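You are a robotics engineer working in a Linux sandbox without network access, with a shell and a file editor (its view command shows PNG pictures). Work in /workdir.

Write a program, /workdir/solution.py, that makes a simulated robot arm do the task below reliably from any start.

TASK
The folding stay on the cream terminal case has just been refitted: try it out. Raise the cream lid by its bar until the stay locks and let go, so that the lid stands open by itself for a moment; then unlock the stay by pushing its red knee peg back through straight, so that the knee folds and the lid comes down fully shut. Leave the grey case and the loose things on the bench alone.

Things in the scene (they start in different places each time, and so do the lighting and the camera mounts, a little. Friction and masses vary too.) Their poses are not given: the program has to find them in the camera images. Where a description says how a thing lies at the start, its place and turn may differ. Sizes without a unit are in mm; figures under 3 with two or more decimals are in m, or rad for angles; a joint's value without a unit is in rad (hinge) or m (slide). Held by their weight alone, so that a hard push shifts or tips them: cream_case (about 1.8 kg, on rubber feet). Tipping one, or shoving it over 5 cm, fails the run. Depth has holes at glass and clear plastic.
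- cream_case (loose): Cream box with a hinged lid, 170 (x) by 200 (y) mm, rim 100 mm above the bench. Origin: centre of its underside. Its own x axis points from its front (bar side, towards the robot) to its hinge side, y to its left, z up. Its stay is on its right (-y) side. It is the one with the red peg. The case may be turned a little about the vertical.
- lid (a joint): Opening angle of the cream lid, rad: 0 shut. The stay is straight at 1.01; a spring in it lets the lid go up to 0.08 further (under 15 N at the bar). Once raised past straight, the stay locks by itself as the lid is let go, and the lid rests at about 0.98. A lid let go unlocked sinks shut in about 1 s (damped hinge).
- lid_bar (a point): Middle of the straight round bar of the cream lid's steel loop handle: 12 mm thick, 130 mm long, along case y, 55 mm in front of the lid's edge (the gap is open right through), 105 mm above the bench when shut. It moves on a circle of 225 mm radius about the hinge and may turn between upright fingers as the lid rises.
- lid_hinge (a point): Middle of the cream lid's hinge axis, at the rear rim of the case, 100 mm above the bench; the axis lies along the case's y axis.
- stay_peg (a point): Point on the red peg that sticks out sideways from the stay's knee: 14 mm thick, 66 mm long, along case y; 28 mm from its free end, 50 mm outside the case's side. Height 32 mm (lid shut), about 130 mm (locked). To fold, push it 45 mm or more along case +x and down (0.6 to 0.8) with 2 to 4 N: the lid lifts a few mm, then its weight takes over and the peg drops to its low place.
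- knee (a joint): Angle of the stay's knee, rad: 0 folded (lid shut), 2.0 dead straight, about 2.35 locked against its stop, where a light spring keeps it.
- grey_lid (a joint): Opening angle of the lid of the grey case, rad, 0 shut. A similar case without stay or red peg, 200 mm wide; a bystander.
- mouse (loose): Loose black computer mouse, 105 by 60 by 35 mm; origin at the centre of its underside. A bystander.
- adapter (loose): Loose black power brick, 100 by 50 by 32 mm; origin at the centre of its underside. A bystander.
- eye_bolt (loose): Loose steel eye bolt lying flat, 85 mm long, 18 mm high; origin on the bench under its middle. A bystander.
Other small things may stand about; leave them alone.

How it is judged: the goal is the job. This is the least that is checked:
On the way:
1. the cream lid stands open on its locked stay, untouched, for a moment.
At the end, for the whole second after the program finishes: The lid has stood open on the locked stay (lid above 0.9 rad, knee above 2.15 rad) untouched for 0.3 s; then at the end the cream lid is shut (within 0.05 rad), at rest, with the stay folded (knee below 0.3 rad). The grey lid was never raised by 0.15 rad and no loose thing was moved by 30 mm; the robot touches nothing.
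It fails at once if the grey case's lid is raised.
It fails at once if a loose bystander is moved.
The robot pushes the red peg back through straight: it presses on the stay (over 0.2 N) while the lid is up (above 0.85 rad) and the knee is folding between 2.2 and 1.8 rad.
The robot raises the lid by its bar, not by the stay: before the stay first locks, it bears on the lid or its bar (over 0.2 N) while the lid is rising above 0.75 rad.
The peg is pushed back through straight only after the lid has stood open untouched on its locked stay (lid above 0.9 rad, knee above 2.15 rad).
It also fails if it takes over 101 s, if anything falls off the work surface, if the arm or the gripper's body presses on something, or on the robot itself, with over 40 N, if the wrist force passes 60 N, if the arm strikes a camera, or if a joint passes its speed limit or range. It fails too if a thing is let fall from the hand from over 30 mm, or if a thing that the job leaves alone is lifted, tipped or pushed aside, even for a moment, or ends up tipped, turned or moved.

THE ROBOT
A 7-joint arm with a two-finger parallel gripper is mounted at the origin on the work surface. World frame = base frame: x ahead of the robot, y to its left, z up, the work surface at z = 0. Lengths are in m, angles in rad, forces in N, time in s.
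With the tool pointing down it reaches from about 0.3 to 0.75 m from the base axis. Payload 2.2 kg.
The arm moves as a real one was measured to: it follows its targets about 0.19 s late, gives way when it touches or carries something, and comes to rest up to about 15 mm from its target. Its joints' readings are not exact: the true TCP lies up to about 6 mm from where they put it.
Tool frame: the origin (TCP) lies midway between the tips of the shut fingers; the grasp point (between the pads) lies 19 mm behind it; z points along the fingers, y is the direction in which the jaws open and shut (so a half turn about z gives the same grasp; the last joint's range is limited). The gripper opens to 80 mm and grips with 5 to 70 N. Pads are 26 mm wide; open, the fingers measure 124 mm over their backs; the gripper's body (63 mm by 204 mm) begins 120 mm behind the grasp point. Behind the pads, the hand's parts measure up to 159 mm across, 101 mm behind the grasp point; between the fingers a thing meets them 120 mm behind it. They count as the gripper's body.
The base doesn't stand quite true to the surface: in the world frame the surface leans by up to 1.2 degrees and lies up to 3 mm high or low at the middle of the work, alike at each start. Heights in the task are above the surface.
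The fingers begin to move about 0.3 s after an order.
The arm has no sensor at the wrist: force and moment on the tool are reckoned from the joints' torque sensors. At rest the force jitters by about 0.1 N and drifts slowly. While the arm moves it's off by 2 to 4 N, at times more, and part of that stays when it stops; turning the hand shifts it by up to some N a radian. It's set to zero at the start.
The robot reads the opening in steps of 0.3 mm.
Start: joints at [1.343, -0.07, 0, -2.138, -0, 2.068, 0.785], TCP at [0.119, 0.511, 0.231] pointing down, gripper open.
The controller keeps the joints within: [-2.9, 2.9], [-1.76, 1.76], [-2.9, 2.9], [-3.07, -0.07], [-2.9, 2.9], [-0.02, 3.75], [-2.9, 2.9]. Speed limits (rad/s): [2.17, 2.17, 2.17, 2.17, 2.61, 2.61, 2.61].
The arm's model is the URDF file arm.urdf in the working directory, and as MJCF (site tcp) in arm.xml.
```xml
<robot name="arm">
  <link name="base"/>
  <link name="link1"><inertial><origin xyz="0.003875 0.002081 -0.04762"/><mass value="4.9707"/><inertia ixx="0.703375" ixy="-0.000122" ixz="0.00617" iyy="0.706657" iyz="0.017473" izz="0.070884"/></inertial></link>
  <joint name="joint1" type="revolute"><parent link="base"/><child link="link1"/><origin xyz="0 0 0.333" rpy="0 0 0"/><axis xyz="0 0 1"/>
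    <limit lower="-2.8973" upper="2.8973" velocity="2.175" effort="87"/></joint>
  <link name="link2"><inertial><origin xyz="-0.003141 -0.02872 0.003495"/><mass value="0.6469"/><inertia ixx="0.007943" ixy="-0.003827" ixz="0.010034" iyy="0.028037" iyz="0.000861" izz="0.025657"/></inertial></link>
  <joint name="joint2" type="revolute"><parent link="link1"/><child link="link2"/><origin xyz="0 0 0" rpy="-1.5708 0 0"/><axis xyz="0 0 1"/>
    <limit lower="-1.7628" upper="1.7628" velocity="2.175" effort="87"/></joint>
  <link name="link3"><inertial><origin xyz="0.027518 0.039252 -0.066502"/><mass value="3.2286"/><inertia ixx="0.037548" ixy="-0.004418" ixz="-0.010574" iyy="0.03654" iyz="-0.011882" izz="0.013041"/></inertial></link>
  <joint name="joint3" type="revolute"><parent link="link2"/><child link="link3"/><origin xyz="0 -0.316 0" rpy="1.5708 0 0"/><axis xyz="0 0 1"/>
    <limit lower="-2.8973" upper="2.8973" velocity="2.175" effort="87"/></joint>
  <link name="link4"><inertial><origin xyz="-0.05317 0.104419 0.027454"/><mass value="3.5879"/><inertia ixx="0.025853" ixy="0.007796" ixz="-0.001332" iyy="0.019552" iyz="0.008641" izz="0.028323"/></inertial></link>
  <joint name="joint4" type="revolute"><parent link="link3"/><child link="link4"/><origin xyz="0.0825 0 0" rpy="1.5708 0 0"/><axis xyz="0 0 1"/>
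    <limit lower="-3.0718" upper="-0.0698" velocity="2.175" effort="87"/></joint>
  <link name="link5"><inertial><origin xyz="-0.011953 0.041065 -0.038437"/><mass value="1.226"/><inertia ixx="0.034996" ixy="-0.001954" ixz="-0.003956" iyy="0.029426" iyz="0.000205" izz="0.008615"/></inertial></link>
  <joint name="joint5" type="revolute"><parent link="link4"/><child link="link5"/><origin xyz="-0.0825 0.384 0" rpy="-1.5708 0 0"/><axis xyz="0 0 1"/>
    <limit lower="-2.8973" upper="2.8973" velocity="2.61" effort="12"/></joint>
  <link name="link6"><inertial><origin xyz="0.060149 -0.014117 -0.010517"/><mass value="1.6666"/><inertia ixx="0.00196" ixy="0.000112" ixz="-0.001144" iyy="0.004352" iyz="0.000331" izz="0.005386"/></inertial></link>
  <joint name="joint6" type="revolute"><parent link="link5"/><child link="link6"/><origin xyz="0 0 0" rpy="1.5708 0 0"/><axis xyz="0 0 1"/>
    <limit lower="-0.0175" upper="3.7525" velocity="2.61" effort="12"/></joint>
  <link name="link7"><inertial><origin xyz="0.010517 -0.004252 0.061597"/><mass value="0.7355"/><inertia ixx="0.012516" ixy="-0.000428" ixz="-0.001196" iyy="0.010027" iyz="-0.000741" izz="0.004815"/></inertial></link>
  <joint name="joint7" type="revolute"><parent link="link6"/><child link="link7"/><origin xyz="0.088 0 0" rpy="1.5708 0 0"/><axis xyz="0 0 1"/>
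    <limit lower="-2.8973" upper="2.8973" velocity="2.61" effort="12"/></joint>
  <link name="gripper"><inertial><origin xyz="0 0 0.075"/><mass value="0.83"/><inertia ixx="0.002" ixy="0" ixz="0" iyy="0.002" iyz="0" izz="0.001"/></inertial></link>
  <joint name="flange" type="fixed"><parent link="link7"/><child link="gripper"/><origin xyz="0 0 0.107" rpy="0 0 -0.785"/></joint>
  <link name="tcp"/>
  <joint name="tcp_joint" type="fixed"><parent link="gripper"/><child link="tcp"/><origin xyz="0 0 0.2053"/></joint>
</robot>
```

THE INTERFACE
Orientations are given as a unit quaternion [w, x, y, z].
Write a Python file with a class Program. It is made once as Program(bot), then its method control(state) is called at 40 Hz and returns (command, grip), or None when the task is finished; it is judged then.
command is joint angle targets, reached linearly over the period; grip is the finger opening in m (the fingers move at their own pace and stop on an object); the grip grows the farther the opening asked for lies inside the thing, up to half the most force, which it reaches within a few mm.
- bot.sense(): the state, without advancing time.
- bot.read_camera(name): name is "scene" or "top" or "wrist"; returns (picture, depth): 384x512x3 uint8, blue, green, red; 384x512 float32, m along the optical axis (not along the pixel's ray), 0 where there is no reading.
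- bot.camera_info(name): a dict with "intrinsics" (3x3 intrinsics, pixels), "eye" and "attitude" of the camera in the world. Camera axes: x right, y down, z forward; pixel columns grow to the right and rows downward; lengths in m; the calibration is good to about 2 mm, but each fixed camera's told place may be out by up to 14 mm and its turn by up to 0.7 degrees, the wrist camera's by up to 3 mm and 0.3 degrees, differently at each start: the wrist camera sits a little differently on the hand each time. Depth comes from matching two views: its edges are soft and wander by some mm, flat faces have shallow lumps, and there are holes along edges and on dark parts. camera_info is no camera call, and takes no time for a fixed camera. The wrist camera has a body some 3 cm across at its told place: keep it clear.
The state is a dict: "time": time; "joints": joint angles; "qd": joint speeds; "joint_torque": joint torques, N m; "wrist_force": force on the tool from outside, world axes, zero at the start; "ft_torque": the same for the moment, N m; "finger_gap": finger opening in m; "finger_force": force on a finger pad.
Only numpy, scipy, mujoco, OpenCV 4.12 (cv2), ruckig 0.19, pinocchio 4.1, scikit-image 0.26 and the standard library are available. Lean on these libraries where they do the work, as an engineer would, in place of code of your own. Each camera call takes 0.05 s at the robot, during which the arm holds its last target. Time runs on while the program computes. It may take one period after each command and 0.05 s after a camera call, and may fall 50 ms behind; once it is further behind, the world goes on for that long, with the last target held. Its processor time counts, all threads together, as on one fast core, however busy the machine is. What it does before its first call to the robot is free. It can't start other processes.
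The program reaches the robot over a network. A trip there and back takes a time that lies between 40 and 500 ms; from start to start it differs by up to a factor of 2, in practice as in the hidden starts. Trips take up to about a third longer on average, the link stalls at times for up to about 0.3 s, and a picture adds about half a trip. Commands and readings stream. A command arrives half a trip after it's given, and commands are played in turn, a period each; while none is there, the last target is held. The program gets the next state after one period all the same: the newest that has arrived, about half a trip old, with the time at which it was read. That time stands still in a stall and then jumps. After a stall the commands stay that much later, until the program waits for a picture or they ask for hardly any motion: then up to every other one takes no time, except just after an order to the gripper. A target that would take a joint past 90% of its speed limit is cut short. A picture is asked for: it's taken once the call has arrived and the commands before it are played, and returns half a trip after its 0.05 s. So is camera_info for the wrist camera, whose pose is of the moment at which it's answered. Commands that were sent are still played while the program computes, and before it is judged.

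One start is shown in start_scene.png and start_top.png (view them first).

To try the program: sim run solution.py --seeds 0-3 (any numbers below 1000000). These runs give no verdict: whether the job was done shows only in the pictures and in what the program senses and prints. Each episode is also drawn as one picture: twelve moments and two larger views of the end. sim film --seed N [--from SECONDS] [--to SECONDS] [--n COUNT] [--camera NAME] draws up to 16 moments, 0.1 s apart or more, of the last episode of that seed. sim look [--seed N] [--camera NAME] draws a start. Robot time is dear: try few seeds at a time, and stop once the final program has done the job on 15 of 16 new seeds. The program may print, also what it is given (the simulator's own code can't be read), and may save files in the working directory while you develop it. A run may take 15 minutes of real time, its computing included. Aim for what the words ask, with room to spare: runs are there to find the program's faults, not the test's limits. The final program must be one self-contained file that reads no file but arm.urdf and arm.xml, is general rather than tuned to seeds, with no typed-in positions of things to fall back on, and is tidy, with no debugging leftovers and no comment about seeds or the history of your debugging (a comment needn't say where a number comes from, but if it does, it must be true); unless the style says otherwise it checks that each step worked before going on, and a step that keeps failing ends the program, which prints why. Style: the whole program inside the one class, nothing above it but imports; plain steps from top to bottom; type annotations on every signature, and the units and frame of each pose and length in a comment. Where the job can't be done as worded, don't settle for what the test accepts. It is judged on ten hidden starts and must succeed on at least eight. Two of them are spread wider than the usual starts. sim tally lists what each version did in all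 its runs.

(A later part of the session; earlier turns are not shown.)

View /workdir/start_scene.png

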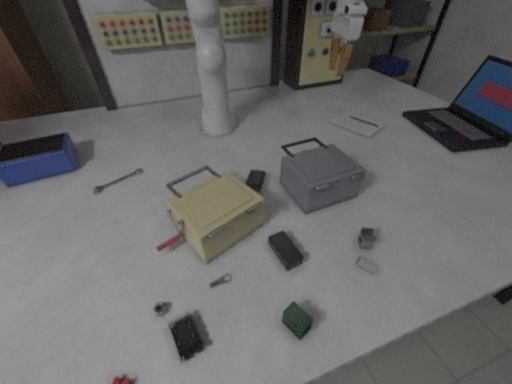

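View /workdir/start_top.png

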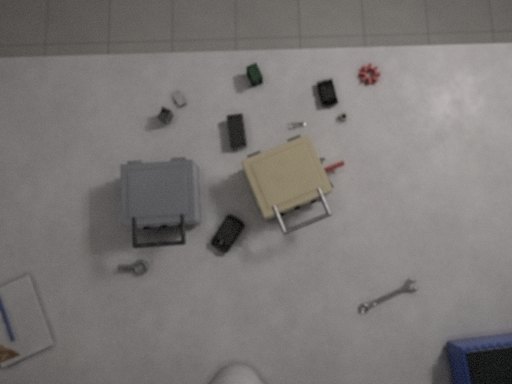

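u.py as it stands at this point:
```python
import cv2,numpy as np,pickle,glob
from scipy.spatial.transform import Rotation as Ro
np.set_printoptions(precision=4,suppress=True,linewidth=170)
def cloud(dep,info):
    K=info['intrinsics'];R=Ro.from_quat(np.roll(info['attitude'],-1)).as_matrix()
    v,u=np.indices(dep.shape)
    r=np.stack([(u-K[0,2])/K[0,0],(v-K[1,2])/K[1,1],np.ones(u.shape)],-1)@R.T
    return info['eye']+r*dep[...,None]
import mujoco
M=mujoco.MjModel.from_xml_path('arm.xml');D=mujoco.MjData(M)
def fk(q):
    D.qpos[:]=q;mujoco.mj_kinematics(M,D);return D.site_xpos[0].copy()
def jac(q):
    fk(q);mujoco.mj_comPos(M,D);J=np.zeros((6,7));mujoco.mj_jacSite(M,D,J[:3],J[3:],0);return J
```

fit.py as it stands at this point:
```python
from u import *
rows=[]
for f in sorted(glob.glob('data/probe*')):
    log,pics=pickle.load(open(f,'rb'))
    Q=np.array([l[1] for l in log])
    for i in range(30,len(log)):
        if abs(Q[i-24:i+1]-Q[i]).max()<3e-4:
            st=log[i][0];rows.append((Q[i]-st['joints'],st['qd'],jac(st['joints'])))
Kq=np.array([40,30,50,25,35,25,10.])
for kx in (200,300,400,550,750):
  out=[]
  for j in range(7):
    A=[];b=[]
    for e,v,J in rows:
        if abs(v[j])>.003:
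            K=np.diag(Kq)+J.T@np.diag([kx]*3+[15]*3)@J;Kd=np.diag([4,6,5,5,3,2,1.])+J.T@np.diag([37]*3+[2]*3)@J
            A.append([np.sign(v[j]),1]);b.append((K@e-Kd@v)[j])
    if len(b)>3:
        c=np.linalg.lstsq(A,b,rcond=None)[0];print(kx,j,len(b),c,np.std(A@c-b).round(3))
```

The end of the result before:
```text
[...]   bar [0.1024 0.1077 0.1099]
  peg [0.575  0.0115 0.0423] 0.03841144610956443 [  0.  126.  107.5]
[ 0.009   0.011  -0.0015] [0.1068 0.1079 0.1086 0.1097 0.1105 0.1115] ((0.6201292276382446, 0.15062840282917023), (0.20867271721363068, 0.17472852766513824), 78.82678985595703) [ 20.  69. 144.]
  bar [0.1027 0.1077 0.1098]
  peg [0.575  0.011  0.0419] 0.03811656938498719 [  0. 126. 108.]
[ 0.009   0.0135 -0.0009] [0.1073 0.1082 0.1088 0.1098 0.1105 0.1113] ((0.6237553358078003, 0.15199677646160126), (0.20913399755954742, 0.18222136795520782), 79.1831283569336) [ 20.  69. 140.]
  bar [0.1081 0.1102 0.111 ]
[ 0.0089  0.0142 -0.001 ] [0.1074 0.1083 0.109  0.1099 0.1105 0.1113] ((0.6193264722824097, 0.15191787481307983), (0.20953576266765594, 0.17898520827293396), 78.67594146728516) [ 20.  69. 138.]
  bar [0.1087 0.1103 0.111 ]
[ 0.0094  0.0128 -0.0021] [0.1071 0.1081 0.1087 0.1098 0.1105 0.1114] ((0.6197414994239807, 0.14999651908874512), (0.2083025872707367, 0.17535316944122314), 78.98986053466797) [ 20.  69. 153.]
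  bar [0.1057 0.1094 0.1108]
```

```bash
cd /workdir; cat > fit.py <<'E'
from u import *
import sys
from scipy.optimize import least_squares
rows=[]
for f in sorted(glob.glob('data/probe*')+glob.glob('data/run*')):
    log=pickle.load(open(f,'rb'))[0]
    Q=np.array([l[1] for l in log])
    for i in range(30,len(log)):
        st=log[i][0]
        if (abs(Q[i-26:i+1]-Q[i]).max()<3e-4 or (len(log[i])>3 and log[i][3][-1]=='rest')) and not .004<st['finger_gap']<.02:
            rows.append((Q[i]-st['joints'],st['qd'],jac(st['joints'])))
E_,V,J=[np.array(x) for x in zip(*rows)]
Kq=np.array([40,30,50,25,35,25,10.])
def res(p):
    K=np.diag(Kq)+J.transpose(0,2,1)@np.diag([p[0]*100]*3+[p[1]*10]*3)@J;Kd=np.diag([4,6,5,5,3,2,1.])+J.transpose(0,2,1)@np.diag([37]*3+[2]*3)@J
    t=np.einsum('nij,nj->ni',K,E_)-np.einsum('nij,nj->ni',Kd,V)-p[9:16]-p[16]*J[:,2]
    f=p[2:9];mv=abs(V)>.003
    return np.where(mv,t-f*np.sign(V),t-np.clip(t,-f,f))
r=least_squares(lambda p:np.r_[res(p).ravel(),.3*p[9:]],np.r_[4,1.5,[.6]*7,[0]*8],loss='soft_l1',f_scale=.1)
print(r.x,res(r.x).std(0),(V>.003).sum(0),(V<-.003).sum(0),sep='\n')
E
python3 fit.py
```

```text
[ 1.9023  0.2769  0.6691  0.5105  0.7387  0.6849  8.5683  0.7918  0.1878 -0.1065 -0.6908  0.      1.0848 -0.      0.1212 -0.003  -0.5375]
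[0.0452 0.0436 0.0145 0.107  0.     0.029  0.0051]
[ 9 90 11 91  0 44 10]
[ 6 24  0 19  0 21  9]
```

```bash
cd /workdir; cat > solution.py <<'E'
from typing import Any, Callable, Generator, Iterator, Optional

import cv2
import mujoco
import numpy as np
import ruckig
from scipy.optimize import least_squares
from scipy.spatial.transform import Rotation, Slerp


class Program:
    """Raise the cream lid onto its stay, let go, then fold the stay by its red peg.

    Units are m, rad, s and N. Frames:
      world: the robot's base frame.
      case:  origin under the middle of the cream case, x from bar to hinge, y left, z up.
      tool:  origin at the TCP, z along the fingers, y along the jaws' travel.
    A hand pose is the TCP's position and the tool's attitude (a rotation matrix).
    Every step is a generator that yields once per control period.
    """

    PERIOD = 0.025  # s

    # The case: positions and lengths in m, case frame; lid angles in rad.
    LID_SIZE = np.array([0.170, 0.200])
    LID_TOP = 0.108
    HINGE = np.array([0.085, 0.0, 0.100])
    BAR_SHUT = np.array([-0.140, 0.0, 0.105])
    PEG_Y = -0.150
    PEG_RADIUS = 0.007
    PUSH_DIRECTION = np.array([0.6, 0.0, -0.8])
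    PUSH_LENGTH = 0.050
    LID_RESTING = 0.98
    LID_PAST_STRAIGHT = 1.04

    # The hand: attitudes in the case frame; lengths in m, tool frame.
    UPRIGHT = np.array([[0.0, 1.0, 0.0], [1.0, 0.0, 0.0], [0.0, 0.0, -1.0]])  # jaws across the bar
    # For the push the fingertips' edge crosses the peg, and the hand leans away from the lid.
    LEANING = Rotation.from_euler("YX", [-0.30, np.pi + 0.50]).as_matrix()
    GRASP_DEPTH = 0.019
    JAWS_OPEN = 0.080
    JAWS_AROUND_BAR = 0.040
    JAWS_ON_BAR = 0.010

    # The servo, approximately: it is soft and its joints stick, so targets must lead the path.
    JOINT_STIFFNESS = np.diag([40.0, 30.0, 50.0, 25.0, 35.0, 25.0, 10.0])  # N m/rad
    TOOL_STIFFNESS = np.diag([200.0] * 3 + [3.0] * 3)  # N/m, N m/rad
    JOINT_FRICTION = np.array([0.6, 0.5, 0.7, 0.7, 0.7, 0.8, 0.19])  # N m
    JOINT_SAG = np.array([0.0, -0.4, 0.0, 0.85, 0.0, 0.07, 0.0])  # N m
    JOINT_SPEED = 1.0  # rad/s
    FORCE_LIMIT = 22.0  # N

    def __init__(self, bot: Any) -> None:
        self.model = mujoco.MjModel.from_xml_path("arm.xml")
        self.data = mujoco.MjData(self.model)
        self.bot = bot
        self.state = bot.sense()
        self.joints = np.array(self.state["joints"])  # rad: where the arm is meant to be
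        self.heading = np.zeros(7)  # -1..1: the way in which each joint last turned
        self.trim = np.zeros(3)  # m, case frame: correction added to the TCP's goals
        self.grip = self.JAWS_OPEN  # m
        self.case_origin = np.zeros(3)  # m, world frame; set from the pictures
        self.case_axes = np.eye(3)  # case frame to world frame; set from the pictures
        self.steps = self.job()

    def control(self, state: dict) -> Optional[tuple[np.ndarray, float]]:
        self.state = state
        try:
            next(self.steps)
        except StopIteration:
            return None
        except RuntimeError as reason:
            print(f"Gave up: {reason}.")
            return None
        return self.servo_target(), self.grip

    # ---- The job ----

    def job(self) -> Iterator[None]:
        yield from self.find_case()
        yield from self.stand_lid_open()
        yield from self.fold_stay()
        print("Done: the lid stood on its stay and is shut again.")

    def find_case(self) -> Iterator[None]:
        """Place the case roughly with the top camera, then finely with the wrist camera."""
        if not any(self.locate_case("top") for _ in range(3)):
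            raise RuntimeError("the top camera shows no cream case")
        for height in (0.35, 0.39, 0.43):  # m, case frame
            yield from self.swing(np.array([-0.03, -0.06, height]), self.UPRIGHT)
            yield from self.rest()
            if self.locate_case("wrist"):
                return
        raise RuntimeError("the wrist camera shows no cream case with its bar")

    def stand_lid_open(self) -> Iterator[None]:
        for extra in (0.0, 0.025):  # rad
            yield from self.grasp_bar()
            yield from self.raise_lid(self.LID_PAST_STRAIGHT + extra)
            yield from self.let_go()
            angle = self.measure_lid()
            if angle is not None and angle > 0.9:
                print(f"The lid stands by itself at {angle:.2f} rad.")
                return
            print("The lid did not stay open.")
        raise RuntimeError("the stay does not lock")

    def grasp_bar(self) -> Iterator[None]:
        at_bar = self.tcp_on_bar(0.0)  # m, case frame
        above_bar = at_bar + [0.0, 0.0, 0.045]
        for _ in range(3):
            self.grip = self.JAWS_AROUND_BAR
            yield from self.line(above_bar, self.UPRIGHT, 0.20)
            yield from self.settle(above_bar, self.UPRIGHT, 0.005)
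            yield from self.line(at_bar, self.UPRIGHT, 0.06)
            yield from self.settle(at_bar, self.UPRIGHT, 0.002)
            yield from self.set_jaws(self.JAWS_ON_BAR)
            if self.holds_bar():
                return
            yield from self.set_jaws(self.JAWS_AROUND_BAR)
            yield from self.line(above_bar, self.UPRIGHT, 0.10)
        raise RuntimeError("the fingers do not close on the bar")

    def raise_lid(self, goal: float) -> Iterator[None]:
        """Carry the bar round the hinge to the lid angle goal (rad), then ease it onto the stay."""
        start_x = self.grasp_point()[0]  # m, case frame
        asked = self.LID_RESTING  # rad
        yield from self.arc(0.0, asked, 0.05)
        for _ in range(6):
            yield from self.rest()
            if not self.holds_bar():
                print("The bar slipped from the fingers.")
                return
            # The bar can roll along the pads, so only its travel in x tells the lid's angle.
            short = goal - self.lid_angle_at(self.grasp_point()[0] - start_x)  # rad
            if short < 0.008:
                break
            step = min(short, 0.04)  # rad
            yield from self.arc(asked, asked + step, 0.02)
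            asked += step
        yield from self.arc(asked, asked - (goal - self.LID_RESTING), 0.02)

    def let_go(self) -> Iterator[None]:
        """Free the bar and withdraw to where the wrist camera sees the lid and the peg."""
        yield from self.set_jaws(self.JAWS_OPEN)
        self.trim = np.zeros(3)
        clear = self.tcp_on_bar(self.LID_RESTING) + [0.0, 0.0, 0.07]  # m, case frame
        yield from self.line(clear, self.UPRIGHT, 0.12)
        yield from self.line(clear + [0.02, -0.14, 0.0], self.UPRIGHT, 0.20)
        yield from self.rest()

    def fold_stay(self) -> Iterator[None]:
        for extra in (0.0, 0.005, 0.010):  # m
            yield from self.push_peg(self.PUSH_LENGTH + extra)
            angle = self.measure_lid()
            if angle is not None and abs(angle) < 0.04:
                return
            print("The lid is not shut yet.")
        raise RuntimeError("the lid does not come down")

    def push_peg(self, length: float) -> Iterator[None]:
        """Push the peg by length (m) with the shut fingertips. Positions: m, case frame."""
        self.trim = np.zeros(3)
        standoff = (self.PEG_RADIUS + 0.020) * self.PUSH_DIRECTION
        viewpoint = self.find_peg() - 0.09 * self.LEANING[:, 2]
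        height = self.hand_pose(self.joints)[0][2]
        yield from self.swing(np.array([*viewpoint[:2], height]), self.LEANING)
        yield from self.line(viewpoint, self.LEANING, 0.15)
        yield from self.rest()
        peg = self.find_peg()
        self.grip = 0.0
        yield from self.line(peg - standoff, self.LEANING, 0.06)
        yield from self.settle(peg - standoff, self.LEANING, 0.003)
        yield from self.line(peg + (length - self.PEG_RADIUS) * self.PUSH_DIRECTION, self.LEANING, 0.03)
        yield from self.wait(1.0)
        yield from self.line(viewpoint, self.LEANING, 0.12)
        yield from self.set_jaws(self.JAWS_OPEN)

    # ---- The bar's geometry ----

    def tcp_on_bar(self, angle: float) -> np.ndarray:
        """TCP (m, case frame) of the upright hand that holds the bar at a lid angle (rad)."""
        bar = self.HINGE + Rotation.from_euler("y", angle).apply(self.BAR_SHUT - self.HINGE)
        return bar - [0.0, 0.0, self.GRASP_DEPTH]

    def lid_angle_at(self, travel: float) -> float:
        """Lid angle (rad) once the bar has come travel (m) along case x from its shut place."""
        x, _, z = self.BAR_SHUT - self.HINGE  # m, case frame
        return float(np.arccos(np.clip(-(x + travel) / np.hypot(x, z), -1, 1)) - np.arctan2(z, -x))

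    def grasp_point(self) -> np.ndarray:
        """The measured point between the pads (m, case frame)."""
        tcp, attitude = self.hand_pose(self.state["joints"])
        return tcp - self.GRASP_DEPTH * attitude[:, 2]

    def holds_bar(self) -> bool:
        return 0.008 < self.state["finger_gap"] < 0.016 and self.state["finger_force"] > 1.0

    # ---- Seeing ----

    def look(self, camera: str) -> tuple[np.ndarray, np.ndarray, np.ndarray, np.ndarray]:
        """Return Lab colours, points (NaN without depth), pixel rays and the eye: m, world frame."""
        picture, depth = self.bot.read_camera(camera)
        info = self.bot.camera_info(camera)
        turn = Rotation.from_quat(np.roll(info["attitude"], -1)).as_matrix()
        rows, columns = np.indices(depth.shape)
        rays = np.dstack([columns, rows, np.ones(depth.shape)]) @ (turn @ np.linalg.inv(info["intrinsics"])).T
        points = info["eye"] + rays * np.where(depth > 0, depth, np.nan)[..., None]
        lab = cv2.cvtColor(cv2.GaussianBlur(picture.astype(np.float32) / 255, (3, 3), 0), cv2.COLOR_BGR2Lab)
        return lab, points, rays, np.asarray(info["eye"])

    @staticmethod
    def is_cream(lab: np.ndarray) -> np.ndarray:
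        return (lab[..., 2] > 8) & (np.abs(lab[..., 1]) < 0.4 * lab[..., 2])

    @staticmethod
    def is_red(lab: np.ndarray) -> np.ndarray:
        return (lab[..., 1] > 12) & (lab[..., 1] > lab[..., 2])

    @staticmethod
    def largest_patch(mask: np.ndarray) -> np.ndarray:
        cleaned = cv2.morphologyEx(mask.astype(np.uint8), cv2.MORPH_OPEN, np.ones((3, 3), np.uint8))
        count, labels, stats, _ = cv2.connectedComponentsWithStats(cleaned)
        return labels == (1 + np.argmax(stats[1:, cv2.CC_STAT_AREA]) if count > 1 else -1)

    @staticmethod
    def fit_plane(points: np.ndarray) -> tuple[np.ndarray, np.ndarray]:
        """Return a point on the plane (m) and its upward normal, in the points' frame."""
        for _ in range(5):
            middle = points.mean(axis=0)
            normal = np.linalg.eigh(np.cov(points.T))[1][:, 0]
            miss = np.abs((points - middle) @ normal)
            points = points[miss <= 3 * np.median(miss)]
        return middle, normal * np.sign(normal[2])

    def locate_case(self, camera: str) -> bool:
        """Set the case frame from the outline of the shut lid; False if it is not plainly seen."""
        lab, points, rays, eye = self.look(camera)
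        low = (np.abs(points[..., 2]) < 0.03) & (np.hypot(points[..., 0], points[..., 1]) < 0.9)
        if low.sum() < 2000:
            return False
        bench, up = self.fit_plane(points[low][::10])  # m, world frame
        height = (points - bench) @ up  # m above the bench
        at_lid_height = np.abs(height - self.LID_TOP) < 0.015
        core = self.largest_patch(self.is_cream(lab) & at_lid_height)
        if core.sum() < 1000:
            return False

        # Colour has sharper edges than depth: cast the colour outline onto the lid's plane.
        halfway = (np.median(lab[core, 2]) + np.median(lab[low, 2])) / 2
        near = cv2.dilate(core.astype(np.uint8), np.ones((7, 7), np.uint8)) > 0
        lid = self.largest_patch(near & (lab[..., 2] > halfway))
        contour = cv2.findContours(lid.astype(np.uint8), cv2.RETR_EXTERNAL, cv2.CHAIN_APPROX_NONE)[0][0]
        edge_rays = rays[contour[:, 0, 1], contour[:, 0, 0]]
        outline = eye + edge_rays * (((bench - eye) @ up + self.LID_TOP) / (edge_rays @ up))[:, None]
        level = Rotation.align_vectors([up], [[0.0, 0.0, 1.0]])[0].as_matrix()
        centre, yaw, size = self.fit_rectangle(((outline - bench) @ level)[:, :2])
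        origin = bench + level @ [*centre, 0.0]  # m, world frame
        axes = level @ Rotation.from_euler("z", yaw).as_matrix()
        if axes[:, 0] @ origin < 0:  # the bar's side faces the robot
            axes = axes * [-1.0, -1.0, 1.0]

        from_bar = (points[at_lid_height] - origin) @ axes - self.BAR_SHUT  # m, case frame
        bar_seen = np.all(np.abs(from_bar) < [0.012, 0.05, 0.015], axis=1).sum() > 100
        if np.abs(size - self.LID_SIZE).max() > 0.025 or (camera == "wrist" and not bar_seen):
            return False
        self.case_origin, self.case_axes = origin, axes
        return True

    @staticmethod
    def fit_rectangle(outline: np.ndarray) -> tuple[np.ndarray, float, np.ndarray]:
        """Return centre (m), direction of the short side (rad) and size (m), in the outline's frame."""
        centre, size, degrees = cv2.minAreaRect(outline.astype(np.float32))
        yaw = np.radians(degrees if size[0] < size[1] else degrees + 90)

        def misses(guess: np.ndarray) -> np.ndarray:
            local = (outline - guess[:2]) @ Rotation.from_euler("z", guess[2]).as_matrix()[:2, :2]
            return (np.abs(local) - guess[3:] / 2).max(axis=1)

        fit = least_squares(misses, [*centre, yaw, *sorted(size)], loss="cauchy", f_scale=0.0015).x
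        return fit[:2], float(fit[2]), fit[3:]

    def look_at_case(self) -> tuple[np.ndarray, np.ndarray]:
        """Return the wrist camera's Lab colours and points (m, case frame)."""
        lab, points, _, _ = self.look("wrist")
        return lab, (points - self.case_origin) @ self.case_axes

    def measure_lid(self) -> Optional[float]:
        """The lid's angle (rad) from the slope of its top, or None if it is not seen."""
        for _ in range(2):
            lab, points = self.look_at_case()
            x, y, z = np.moveaxis(points - self.HINGE, -1, 0)  # m from the hinge, case frame
            lid = self.largest_patch(self.is_cream(lab) & (np.abs(y) < 0.09) & (np.hypot(x, z) < 0.16) & (z > 0))
            if lid.sum() > 500:
                normal = self.fit_plane(points[lid][::4])[1]
                return float(np.arctan2(normal[0], normal[2]))
        return None

    def find_peg(self) -> np.ndarray:
        """The point to push on the raised peg's axis (m, case frame)."""
        for _ in range(3):
            lab, points = self.look_at_case()
            x, y, z = np.moveaxis(points, -1, 0)
            beside_case = (np.abs(x) < 0.085) & (np.abs(y - self.PEG_Y) < 0.025) & (z > 0.08) & (z < 0.17)
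            peg = self.largest_patch(self.is_red(lab) & beside_case)
            if peg.sum() > 40:
                return np.array([np.median(x[peg]), self.PEG_Y, np.percentile(z[peg], 75) - self.PEG_RADIUS])
        raise RuntimeError("the red peg is not to be seen on the raised stay")

    # ---- Moving ----

    def swing(self, tcp: np.ndarray, attitude: np.ndarray) -> Iterator[None]:
        """Move in joint space to a hand pose (m, case frame)."""
        start, end = self.joints, self.solve(tcp, attitude, self.joints)
        yield from self.follow(lambda share: start + share * (end - start),
                               np.abs(end - start).max() / self.JOINT_SPEED)

    def line(self, tcp: np.ndarray, attitude: np.ndarray, speed: float) -> Iterator[None]:
        """Move straight to a hand pose (m, case frame) at a speed (m/s)."""
        start, start_attitude = self.hand_pose(self.joints)
        shift = tcp + self.trim - start
        turn = Slerp([0.0, 1.0], Rotation.from_matrix([start_attitude, attitude]))
        yield from self.follow(lambda share: self.solve(start + share * shift, turn(share).as_matrix(), self.joints),
                               np.linalg.norm(shift) / speed)

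    def arc(self, start: float, end: float, speed: float) -> Iterator[None]:
        """Follow the bar's circle between two lid angles (rad) at a speed (m/s)."""
        def joints_at(share: float) -> np.ndarray:
            return self.solve(self.tcp_on_bar(start + share * (end - start)) + self.trim, self.UPRIGHT, self.joints)

        yield from self.follow(joints_at, abs(end - start) * np.linalg.norm(self.BAR_SHUT - self.HINGE) / speed)

    def settle(self, tcp: np.ndarray, attitude: np.ndarray, tolerance: float) -> Iterator[None]:
        """Trim the goal until the measured TCP rests within tolerance (m) of tcp (m, case frame)."""
        for tries_left in (3, 2, 1, 0):
            yield from self.rest()
            miss = tcp - self.hand_pose(self.state["joints"])[0]
            if np.linalg.norm(miss) < (tolerance if tries_left else 0.008):
                return
            if not tries_left or np.linalg.norm(miss) > 0.025:
                raise RuntimeError(f"the hand stays {1000 * np.linalg.norm(miss):.0f} mm from its goal")
            self.trim = self.trim + 0.8 * miss
            yield from self.line(tcp, attitude, 0.05)

    def follow(self, joints_at: Callable[[float], np.ndarray], cruise_time: float) -> Iterator[None]:
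        """Run smoothly along a path (share 0..1 to joints, rad) that takes cruise_time (s) at full speed."""
        pace = 1.0 / max(cruise_time, 0.1)  # 1/s
        ramp = np.clip(cruise_time, 0.1, 0.5)  # s
        request, timing = ruckig.InputParameter(1), ruckig.Trajectory(1)
        request.current_position, request.target_position = [0.0], [1.0]
        request.max_velocity, request.max_acceleration = [pace], [pace / ramp]
        request.max_jerk = [4 * pace / ramp**2]
        ruckig.Ruckig(1).calculate(request, timing)
        for moment in np.arange(self.PERIOD, timing.duration + self.PERIOD, self.PERIOD):
            goal = joints_at(float(np.clip(timing.at_time(min(moment, timing.duration))[0][0], 0, 1)))
            periods = 1 + int(np.abs(goal - self.joints).max() / (1.2 * self.JOINT_SPEED * self.PERIOD))
            for joints in np.linspace(self.joints, goal, periods + 1)[1:]:
                if np.linalg.norm(self.state["wrist_force"]) > self.FORCE_LIMIT:
                    raise RuntimeError("the hand has run into something")
                self.heading = np.clip(self.heading + np.clip((joints - self.joints) / 0.003, -0.3, 0.3), -1, 1)
                self.joints = joints
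                yield

    def set_jaws(self, opening: float) -> Iterator[None]:
        """Ask for a finger opening (m) and wait until the fingers have had time to get there."""
        self.grip = opening
        yield from self.wait(0.8)
        yield from self.rest()

    def rest(self) -> Iterator[None]:
        """Wait until the commands under way have been played and the arm has stopped."""
        yield from self.wait(0.2)
        self.bot.camera_info("wrist")  # answered only after the commands sent before it
        played = self.bot.sense()["time"]  # s
        while self.state["time"] < played + 1.5:
            yield
            if self.state["time"] > played and np.abs(self.state["qd"]).max() < 0.008:
                return

    def wait(self, seconds: float) -> Iterator[None]:
        for _ in range(round(seconds / self.PERIOD)):
            yield

    # ---- Kinematics ----

    def kinematics(self, joints: np.ndarray) -> tuple[np.ndarray, np.ndarray, np.ndarray]:
        """TCP (m), attitude and Jacobian in the world frame at the joint angles (rad)."""
        self.data.qpos[:] = joints
        mujoco.mj_kinematics(self.model, self.data)
        mujoco.mj_comPos(self.model, self.data)
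        site, jacobian = self.data.site("tcp"), np.zeros((6, 7))
        mujoco.mj_jacSite(self.model, self.data, jacobian[:3], jacobian[3:], site.id)
        return site.xpos.copy(), site.xmat.reshape(3, 3).copy(), jacobian

    def hand_pose(self, joints: np.ndarray) -> tuple[np.ndarray, np.ndarray]:
        """TCP (m) and attitude in the case frame at the joint angles (rad)."""
        tcp, attitude, _ = self.kinematics(joints)
        return (tcp - self.case_origin) @ self.case_axes, self.case_axes.T @ attitude

    def solve(self, tcp: np.ndarray, attitude: np.ndarray, joints: np.ndarray) -> np.ndarray:
        """Joint angles (rad), near those given, for a hand pose (m, case frame)."""
        goal, goal_attitude = self.case_origin + self.case_axes @ tcp, self.case_axes @ attitude  # world frame
        lower, upper = self.model.jnt_range[:, 0] + 0.08, self.model.jnt_range[:, 1] - 0.08  # rad
        for _ in range(200):
            now, now_attitude, jacobian = self.kinematics(joints)
            miss = np.concatenate([goal - now, Rotation.from_matrix(goal_attitude @ now_attitude.T).as_rotvec()])
            if np.linalg.norm(miss) < 1e-5:
                return joints
            # A joint takes less of the motion as it nears the end of its range.
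            freedom = np.clip(np.minimum(joints - lower, upper - joints) / 0.5, 0.05, 1.0)
            step = freedom * np.linalg.lstsq(jacobian * freedom, miss, rcond=1e-4)[0]
            joints = np.clip(joints + step / max(1.0, np.abs(step).max() / 0.1), lower, upper)
        raise RuntimeError("the case is out of the arm's reach")

    def servo_target(self) -> np.ndarray:
        """Joint targets (rad) that lead the wanted angles by enough to overcome friction and sag."""
        jacobian = self.kinematics(self.joints)[2]
        stiffness = self.JOINT_STIFFNESS + jacobian.T @ self.TOOL_STIFFNESS @ jacobian
        return self.joints + np.linalg.solve(stiffness, self.JOINT_FRICTION * self.heading + self.JOINT_SAG)
E
cat > devtail.py <<'E'

import pickle
Base=Program
class Program(Base):
    def __init__(s,bot):
        s.log=[];s.pics=[];super().__init__(bot)
    def stack(s):
        g=s.steps;n=[]
        while g is not None: n.append(g.gi_code.co_name);g=g.gi_yieldfrom
        return n
    def control(s,st):
        r=super().control(st)
        if r is None:
            tag=int(s.pics[0][3][0]*1e6);print('tag',tag)
            pickle.dump((s.log,s.pics,s.case_origin,s.case_axes),open('data/run_%d.pkl'%tag,'wb'))
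        else: s.log.append((st,r[0],r[1],s.stack(),s.joints.copy(),s.trim.copy()))
        return r
    def look(s,c):
        r=super().look(c);s.pics.append((c,r[0].astype('f2'),r[1].astype('f4'),r[3],len(s.log)));return r
    def locate_case(s,c):
        r=super().locate_case(c);print(c,r,s.case_origin.round(4),round(np.arctan2(s.case_axes[1,0],s.case_axes[0,0]),3),s.sz.round(4));return r
    def fit_rectangle(s,o):
        r=Base.fit_rectangle(o);s.sz=r[2];return r
    def find_peg(s):
        r=super().find_peg();print('peg',r.round(4),s.state['time']);return r
    def measure_lid(s):
        r=super().measure_lid();print('lid',r,s.state['time']);return r
    def lid_angle_at(s,t):
        r=super().lid_angle_at(t);print('angle %.3f'%r,'F',(s.state['wrist_force']@s.case_axes).round(1),s.grasp_point().round(4),round(s.state['finger_force'],1),s.state['time'])
        if EXTRA: s.measure_lid()
        return r
E
cat > reach.py <<'E'
from u import *
from solution import Program
import itertools
class B:
    def sense(s): return dict(joints=np.array([1.343,-.07,0,-2.138,0,2.068,.785]),wrist_force=np.zeros(3))
box=np.array([[x,y,z] for x in(-.032,.032) for y in np.linspace(-.102,.102,9) for z in(-.139,-.17,-.2)]+[[x,y,-.12] for x in(-.03,.03) for y in(-.08,.08)]+[[.085,.02,-.17]])
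bad=0;W=[]
for x,y,yaw in itertools.product((.48,.56,.66),(-.35,-.15,0,.15,.35),(-.55,0,.55)):
    p=Program(B());p.case_origin=np.array([x,y,0]);p.case_axes=Ro.from_euler('z',yaw).as_matrix()
    peg=np.array([-.015,-.15,.13]);vp=peg-.09*p.LEANING[:,2];cl=p.tcp_on_bar(.98)+[0,0,.07];U=p.UPRIGHT;L=p.LEANING
    S=[p.swing(np.array([-.03,-.06,.35]),U),p.line(p.tcp_on_bar(0)+[0,0,.045],U,.3),p.line(p.tcp_on_bar(0),U,.3),p.arc(0,1.05,.3),p.line(cl,U,.3),p.line(cl+[.02,-.14,0],U,.3),p.swing(np.r_[vp[:2],cl[2]],L),p.line(vp,L,.3),p.line(peg-.027*p.PUSH_DIRECTION,L,.3),p.line(peg+.045*p.PUSH_DIRECTION,L,.3)]
    Q=[];z0=9;z6=9
    try:
        for i,g in enumerate(S):
            for _ in g:
                Q.append(p.joints);t,R=p.hand_pose(p.joints)
                if i==0:z0=min(z0,t[2])
                if i==6:z6=min(z6,t[2])
        Q=np.array(Q);print(x,y,yaw,Q[-1].round(2),np.minimum(Q-M.jnt_range[:,0],M.jnt_range[:,1]-Q).min().round(2),round(z0,3),round(z6,3))
    except RuntimeError as e: print(x,y,yaw,'FAIL',i,p.joints.round(2))
print(L,(t+box@R.T).max(0),(t+box@R.T).min(0))
E
python3 reach.py
```

```text
0.48 -0.35 -0.55 [ 0.97 -1.09 -1.86 -1.89 -0.57  2.23  0.52] 0.63 0.231 0.329
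0.48 -0.35 0 FAIL 6 [ 1.52 -0.92 -1.59 -1.17 -0.96  1.35 -1.17]
0.48 -0.35 0.55 FAIL 6 [ 1.93 -0.99 -1.73 -0.74 -1.06  1.25 -1.77]
0.48 -0.15 -0.55 [ 0.73 -0.79 -1.69 -2.53 -0.44  2.63  0.64] 0.33 0.231 0.328
0.48 -0.15 0 [ 1.29 -0.87 -1.94 -1.98 -0.29  2.18  0.14] 0.36 0.231 0.329
0.48 -0.15 0.55 FAIL 6 [ 1.52 -0.71 -1.54 -1.55 -0.71  1.53 -1.37]
0.48 0 -0.55 [ 0.62 -0.64 -1.41 -2.89 -0.34  2.92  0.78] 0.11 0.231 0.33
0.48 0 0 [ 1.26 -0.59 -1.82 -2.37  0.01  2.47  0.12] 0.23 0.231 0.33
0.48 0 0.55 [ 1.89 -0.73 -2.19 -1.81 -0.06  2.03 -0.18] 0.33 0.231 0.341
0.48 0.15 -0.55 FAIL 7 [ 0.61 -1.63 -0.88 -2.99 -0.88  2.    1.75]
0.48 0.15 0 [ 1.32 -0.41 -1.57 -2.6   0.36  2.7   0.11] 0.29 0.231 0.331
0.48 0.15 0.55 [ 0.69  0.61 -1.01 -1.96  1.08  1.79 -0.68] 0.29 0.231 0.323
0.48 0.35 -0.55 FAIL 7 [-0.33 -1.44  0.98 -2.99  1.39  2.03  0.94]
0.48 0.35 0 [ 1.71  0.1  -1.41 -2.54  1.33  2.64 -0.15] 0.3 0.231 0.337
0.48 0.35 0.55 [ 0.76  0.42 -0.64 -2.03  1.04  2.13 -0.37] 0.54 0.231 0.331
0.56 -0.35 -0.55 [ 1.29 -0.93 -2.08 -1.74 -0.28  2.31  0.42] 0.82 0.231 0.331
0.56 -0.35 0 FAIL 6 [ 2.27 -0.88 -2.67 -0.46 -0.37  1.3  -1.45]
0.56 -0.35 0.55 FAIL 5 [ 2.18 -0.98 -1.95 -0.52 -0.96  1.24 -1.79]
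0.56 -0.15 -0.55 [ 1.15 -0.57 -1.88 -2.38  0.06  2.71  0.39] 0.53 0.231 0.325
0.56 -0.15 0 [ 1.66 -0.8  -2.2  -1.74 -0.07  2.16  0.07] 0.55 0.231 0.331
0.56 -0.15 0.55 FAIL 6 [ 2.   -0.69 -1.96 -1.17 -0.64  1.49 -1.45]
0.56 0 -0.55 [ 1.05 -0.5  -1.57 -2.69  0.07  2.97  0.6 ] 0.26 0.231 0.328
0.56 0 0 [ 0.45  0.59 -1.05 -2.03  1.2   1.9  -0.52] 0.44 0.231 0.321
0.56 0 0.55 [ 0.19  0.93 -0.89 -1.37  1.11  1.51 -0.68] 0.53 0.231 0.34
0.56 0.15 -0.55 [ 1.24 -0.4  -1.41 -2.85  0.06  3.22  0.95] 0.09 0.231 0.335
0.56 0.15 0 [ 0.77  0.36 -1.01 -2.25  1.2   2.21 -0.36] 0.51 0.231 0.333
0.56 0.15 0.55 [ 0.46  0.76 -0.83 -1.63  1.09  1.72 -0.56] 0.52 0.231 0.33
0.56 0.35 -0.55 [ 2.28 -0.1  -1.92 -2.78 -0.04  3.38  1.63] 0.14 0.231 0.34
0.56 0.35 0 [ 0.89  0.25 -0.67 -2.29  1.26  2.55 -0.09] 0.57 0.231 0.339
0.56 0.35 0.55 [ 0.58  0.62 -0.54 -1.7   1.02  2.02 -0.29] 0.76 0.231 0.329
0.66 -0.35 -0.55 FAIL 5 [ 2.29 -0.91 -2.45 -0.46 -0.55  1.28 -0.79]
0.66 -0.35 0 FAIL 0 [ 1.34 -0.07  0.   -2.14  0.    2.07  0.78]
0.66 -0.35 0.55 FAIL 0 [ 1.34 -0.07  0.   -2.14  0.    2.07  0.78]
0.66 -0.15 -0.55 [ 0.26  0.6  -0.98 -2.01  1.34  2.12 -0.23] 0.87 0.231 0.341
0.66 -0.15 0 FAIL 6 [ 0.1   0.74 -0.99 -0.95  0.61  1.44 -1.45]
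0.66 -0.15 0.55 FAIL 5 [-0.05  0.9  -0.9  -0.56  0.69  1.3  -1.83]
0.66 0 -0.55 [ 1.73 -0.4  -2.05 -2.38  0.47  2.9   0.4 ] 0.55 0.231 0.328
0.66 0 0 [ 0.25  0.75 -0.86 -1.68  1.22  1.86 -0.36] 0.76 0.231 0.329
0.66 0 0.55 FAIL 6 [ 0.08  0.88 -0.79 -0.55  0.61  1.31 -1.65]
0.66 0.15 -0.55 [ 1.95 -0.34 -1.96 -2.51  0.59  3.12  0.57] 0.38 0.231 0.332
0.66 0.15 0 [ 0.47  0.56 -0.74 -1.9   1.18  2.13 -0.23] 0.84 0.231 0.339
0.66 0.15 0.55 FAIL 6 [ 0.36  0.73 -0.68 -0.81  0.44  1.43 -1.46]
0.66 0.35 -0.55 [ 0.87  0.26 -0.41 -2.3   1.43  3.02  0.36] 0.42 0.231 0.338
0.66 0.35 0 [ 0.61  0.48 -0.47 -1.95  1.16  2.44  0.03] 0.81 0.231 0.341
0.66 0.35 0.55 FAIL 5 [ 0.49  0.87 -0.38 -0.47  0.3   1.31 -1.02]
[[ 0.9553  0.1417  0.2593]
 [-0.     -0.8776  0.4794]
 [ 0.2955 -0.458  -0.8384]] [0.0773 0.0043 0.5406] [-0.1267 -0.1127  0.4606]
```

```bash
cd /workdir; python3 - <<'E'
s=open('solution.py').read()
def rep(a,b):
    global s
    assert s.count(a)==1,a
    s=s.replace(a,b)
rep('''            # A joint takes less of the motion as it nears the end of its range.
            freedom = np.clip(np.minimum(joints - lower, upper - joints) / 0.5, 0.05, 1.0)
''','''            # A joint takes less of the motion near the end of its range, and the elbow is kept up.
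            freedom = np.clip(np.minimum(joints - lower, upper - joints) / 0.3, 0.2, 1.0)
            freedom[2] *= 0.1
''')
rep('''        height = self.hand_pose(self.joints)[0][2]
        yield from self.swing(np.array([*viewpoint[:2], height]), self.LEANING)
        yield from self.line(viewpoint, self.LEANING, 0.15)
''','''        self.grip = 0.0
        yield from self.line(viewpoint, self.LEANING, 0.15)
''')
rep('''        self.grip = 0.0
        yield from self.line(peg - standoff''','''        yield from self.line(peg - standoff''')
rep('''0.12)
        yield from self.set_jaws(self.JAWS_OPEN)
''','''0.12)
        yield from self.rest()
''')
rep('''        yield from self.follow(lambda share: self.solve(start + share * shift, turn(share).as_matrix(), self.joints),
                               np.linalg.norm(shift) / speed)''','''        angle = Rotation.from_matrix(attitude @ start_attitude.T).magnitude()  # rad
        yield from self.follow(lambda share: self.solve(start + share * shift, turn(share).as_matrix(), self.joints),
                               max(np.linalg.norm(shift) / speed, angle / self.TURN_SPEED))''')
rep('''    FORCE_LIMIT''' +''' = ''','''    TURN_SPEED = 0.6  # rad/s, of the hand
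    FORCE_LIMIT = ''')
rep("[0.0, 0.0, 0.07]","[0.0, 0.0, 0.06]")
rep("[0.02, -0.14, 0.0]","[0.0, -0.14, 0.0]")
rep('''        for height in (0.35, 0.39, 0.43):  # m, case frame
            yield from self.swing(np.array([-0.03, -0.06, height]), self.UPRIGHT)''','''        for y in (-0.06, -0.03, -0.09):  # m, case frame
            yield from self.swing(np.array([-0.05, y, 0.35]), self.UPRIGHT)''')
rep('''        edge_rays = rays[contour[:, 0, 1], contour[:, 0, 0]]
''','''        pixels = contour[:, 0, ::-1]
        pixels = pixels[np.all((pixels > 0) & (pixels < np.array(lid.shape) - 1), axis=1)]
        edge_rays = rays[pixels[:, 0], pixels[:, 1]]
''')
a=s.index("    @staticmethod\n    def fit_rectangle");b=s.index("    def look_at_case")
s=s[:a]+'''    def fit_lid_outline(self, outline: np.ndarray) -> tuple[np.ndarray, float, np.ndarray]:
        """Return centre (m), direction of the short side (rad) and size (m), in the outline's frame."""
        def misses(guess: np.ndarray) -> np.ndarray:
            local = (outline - guess[:2]) @ Rotation.from_euler("z", guess[2]).as_matrix()[:2, :2]
            return np.concatenate([(np.abs(local) - guess[3:] / 2).max(axis=1), guess[3:] - self.LID_SIZE])

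        centre, _, degrees = cv2.minAreaRect(outline.astype(np.float32))
        fits = [least_squares(misses, [*centre, yaw, *self.LID_SIZE], loss="soft_l1", f_scale=0.001)
                for yaw in np.radians([degrees, degrees + 90])]
        best = min(fits, key=lambda fit: fit.cost).x
        return best[:2], float(best[2]), best[3:]

'''+s[b:]
rep("self.fit_rectangle","self.fit_lid_outline")
open('solution.py','w').write(s)
E
sed -i 's/def fit_rectangle/def fit_lid_outline/; s/Base.fit_rectangle(o)/super().fit_lid_outline(o)/' devtail.py
sed -i 's/p.swing(np.r_\[vp\[:2\],cl\[2\]\],L),//; s/\[.02,-.14,0\]/[0,-.14,0]/; s/0,0,.07/0,0,.06/; s/-.03,-.06,.35/-.05,-.06,.35/; s/for x,y,yaw in .*/for r,a,yaw in itertools.product((.54,.62,.70),(-.55,-.25,.25,.55),(-.55,0,.55)):\n    x,y=round(r*np.cos(a),2),round(r*np.sin(a),2)/' reach.py; python3 reach.py
```

```text
0.46 -0.28 -0.55 [-1.01  0.27 -0.04 -2.15  0.79  2.25 -0.35] 0.36 0.231 0.205
0.46 -0.28 0 [-0.93  0.64 -0.04 -1.53  0.56  1.84 -0.5 ] 0.44 0.231 0.205
0.46 -0.28 0.55 FAIL 6 [-0.74  0.9  -0.04 -0.54  0.12  1.18 -1.44]
0.52 -0.13 -0.55 [-0.7   0.07 -0.03 -2.44  0.98  2.46 -0.27] 0.38 0.231 0.205
0.52 -0.13 0 [-0.69  0.43 -0.03 -1.89  0.67  2.07 -0.42] 0.37 0.231 0.205
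0.52 -0.13 0.55 [-0.57  0.82 -0.03 -1.22  0.47  1.65 -0.57] 0.52 0.231 0.205
0.52 0.13 -0.55 FAIL 6 [-0.21 -0.83 -0.02 -2.99  0.63  2.48  0.52]
0.52 0.13 0 [-0.23  0.11 -0.02 -2.39  0.93  2.42 -0.29] 0.37 0.231 0.205
0.52 0.13 0.55 [-0.2   0.47 -0.02 -1.83  0.64  2.03 -0.43] 0.38 0.231 0.205
0.46 0.28 -0.55 FAIL 6 [ 0.32 -1.   -0.01 -2.98  0.25  2.37  0.98]
0.46 0.28 0 [ 0.15 -0.07 -0.02 -2.64  1.18  2.65 -0.2 ] 0.28 0.231 0.205
0.46 0.28 0.55 [ 0.07  0.28 -0.02 -2.14  0.78  2.24 -0.35] 0.36 0.231 0.205
0.53 -0.32 -0.55 [-0.95  0.45 -0.04 -1.88  0.77  2.21 -0.24] 0.62 0.231 0.205
0.53 -0.32 0 FAIL 6 [-0.92  0.99 -0.04 -0.48  0.34  1.22 -0.71]
0.53 -0.32 0.55 FAIL 6 [-0.66  0.85 -0.04 -0.51  0.03  1.35 -1.99]
0.6 -0.15 -0.55 [-0.63  0.25 -0.03 -2.21  0.95  2.46 -0.16] 0.64 0.231 0.205
0.6 -0.15 0 [-0.65  0.64 -0.03 -1.56  0.65  1.99 -0.3 ] 0.63 0.231 0.205
0.6 -0.15 0.55 FAIL 6 [-0.44  0.83 -0.03 -0.58  0.07  1.31 -1.53]
0.6 0.15 -0.55 [ 0.06  0.   -0.02 -2.58  1.41  2.88 -0.04] 0.25 0.231 0.205
0.6 0.15 0 [-0.16  0.29 -0.02 -2.15  0.9   2.41 -0.17] 0.63 0.231 0.205
0.6 0.15 0.55 [-0.16  0.69 -0.02 -1.47  0.62  1.94 -0.31] 0.64 0.231 0.205
0.53 0.32 -0.55 FAIL 6 [ 0.41 -0.7  -0.   -2.99  0.26  2.81  1.33]
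0.53 0.32 0 [ 0.21  0.11 -0.01 -2.42  1.14  2.66 -0.09] 0.5 0.231 0.205
0.53 0.32 0.55 [ 0.11  0.46 -0.01 -1.87  0.75  2.2  -0.24] 0.62 0.231 0.205
0.6 -0.37 -0.55 [-0.92  0.68 -0.03 -1.52  0.72  2.12 -0.1 ] 0.92 0.231 0.205
0.6 -0.37 0 FAIL 5 [-0.68  0.78 -0.03 -0.64  0.02  1.41 -1.49]
0.6 -0.37 0.55 FAIL 0 [ 1.34 -0.07  0.   -2.14  0.    2.07  0.78]
0.68 -0.17 -0.55 [-0.59  0.43 -0.02 -1.94  0.88  2.43 -0.02] 0.93 0.231 0.205
0.68 -0.17 0 FAIL 6 [-0.55  0.92 -0.03 -0.48  0.21  1.3  -0.81]
0.68 -0.17 0.55 FAIL 5 [-0.34  0.77 -0.02 -0.65  0.02  1.42 -1.69]
0.68 0.17 -0.55 [ 0.08  0.19 -0.01 -2.35  1.27  2.88  0.13] 0.48 0.231 0.205
0.68 0.17 0 [-0.12  0.47 -0.02 -1.87  0.84  2.38 -0.04] 0.92 0.231 0.205
0.68 0.17 0.55 FAIL 6 [ 0.01  0.84 -0.01 -0.56  0.07  1.34 -1.13]
0.6 0.37 -0.55 [ 0.6   0.15 -0.01 -2.41  1.62  3.17  0.21] 0.27 0.231 0.205
0.6 0.37 0 [ 0.27  0.3  -0.01 -2.17  1.05  2.66  0.06] 0.72 0.231 0.205
0.6 0.37 0.55 [ 0.16  0.67 -0.01 -1.53  0.71  2.14 -0.09] 0.92 0.231 0.205
[[ 0.9553  0.1417  0.2593]
 [-0.     -0.8776  0.4794]
 [ 0.2955 -0.458  -0.8384]] [ 0.0519 -0.1271  0.3179] [-0.0849 -0.3354  0.1491]
```

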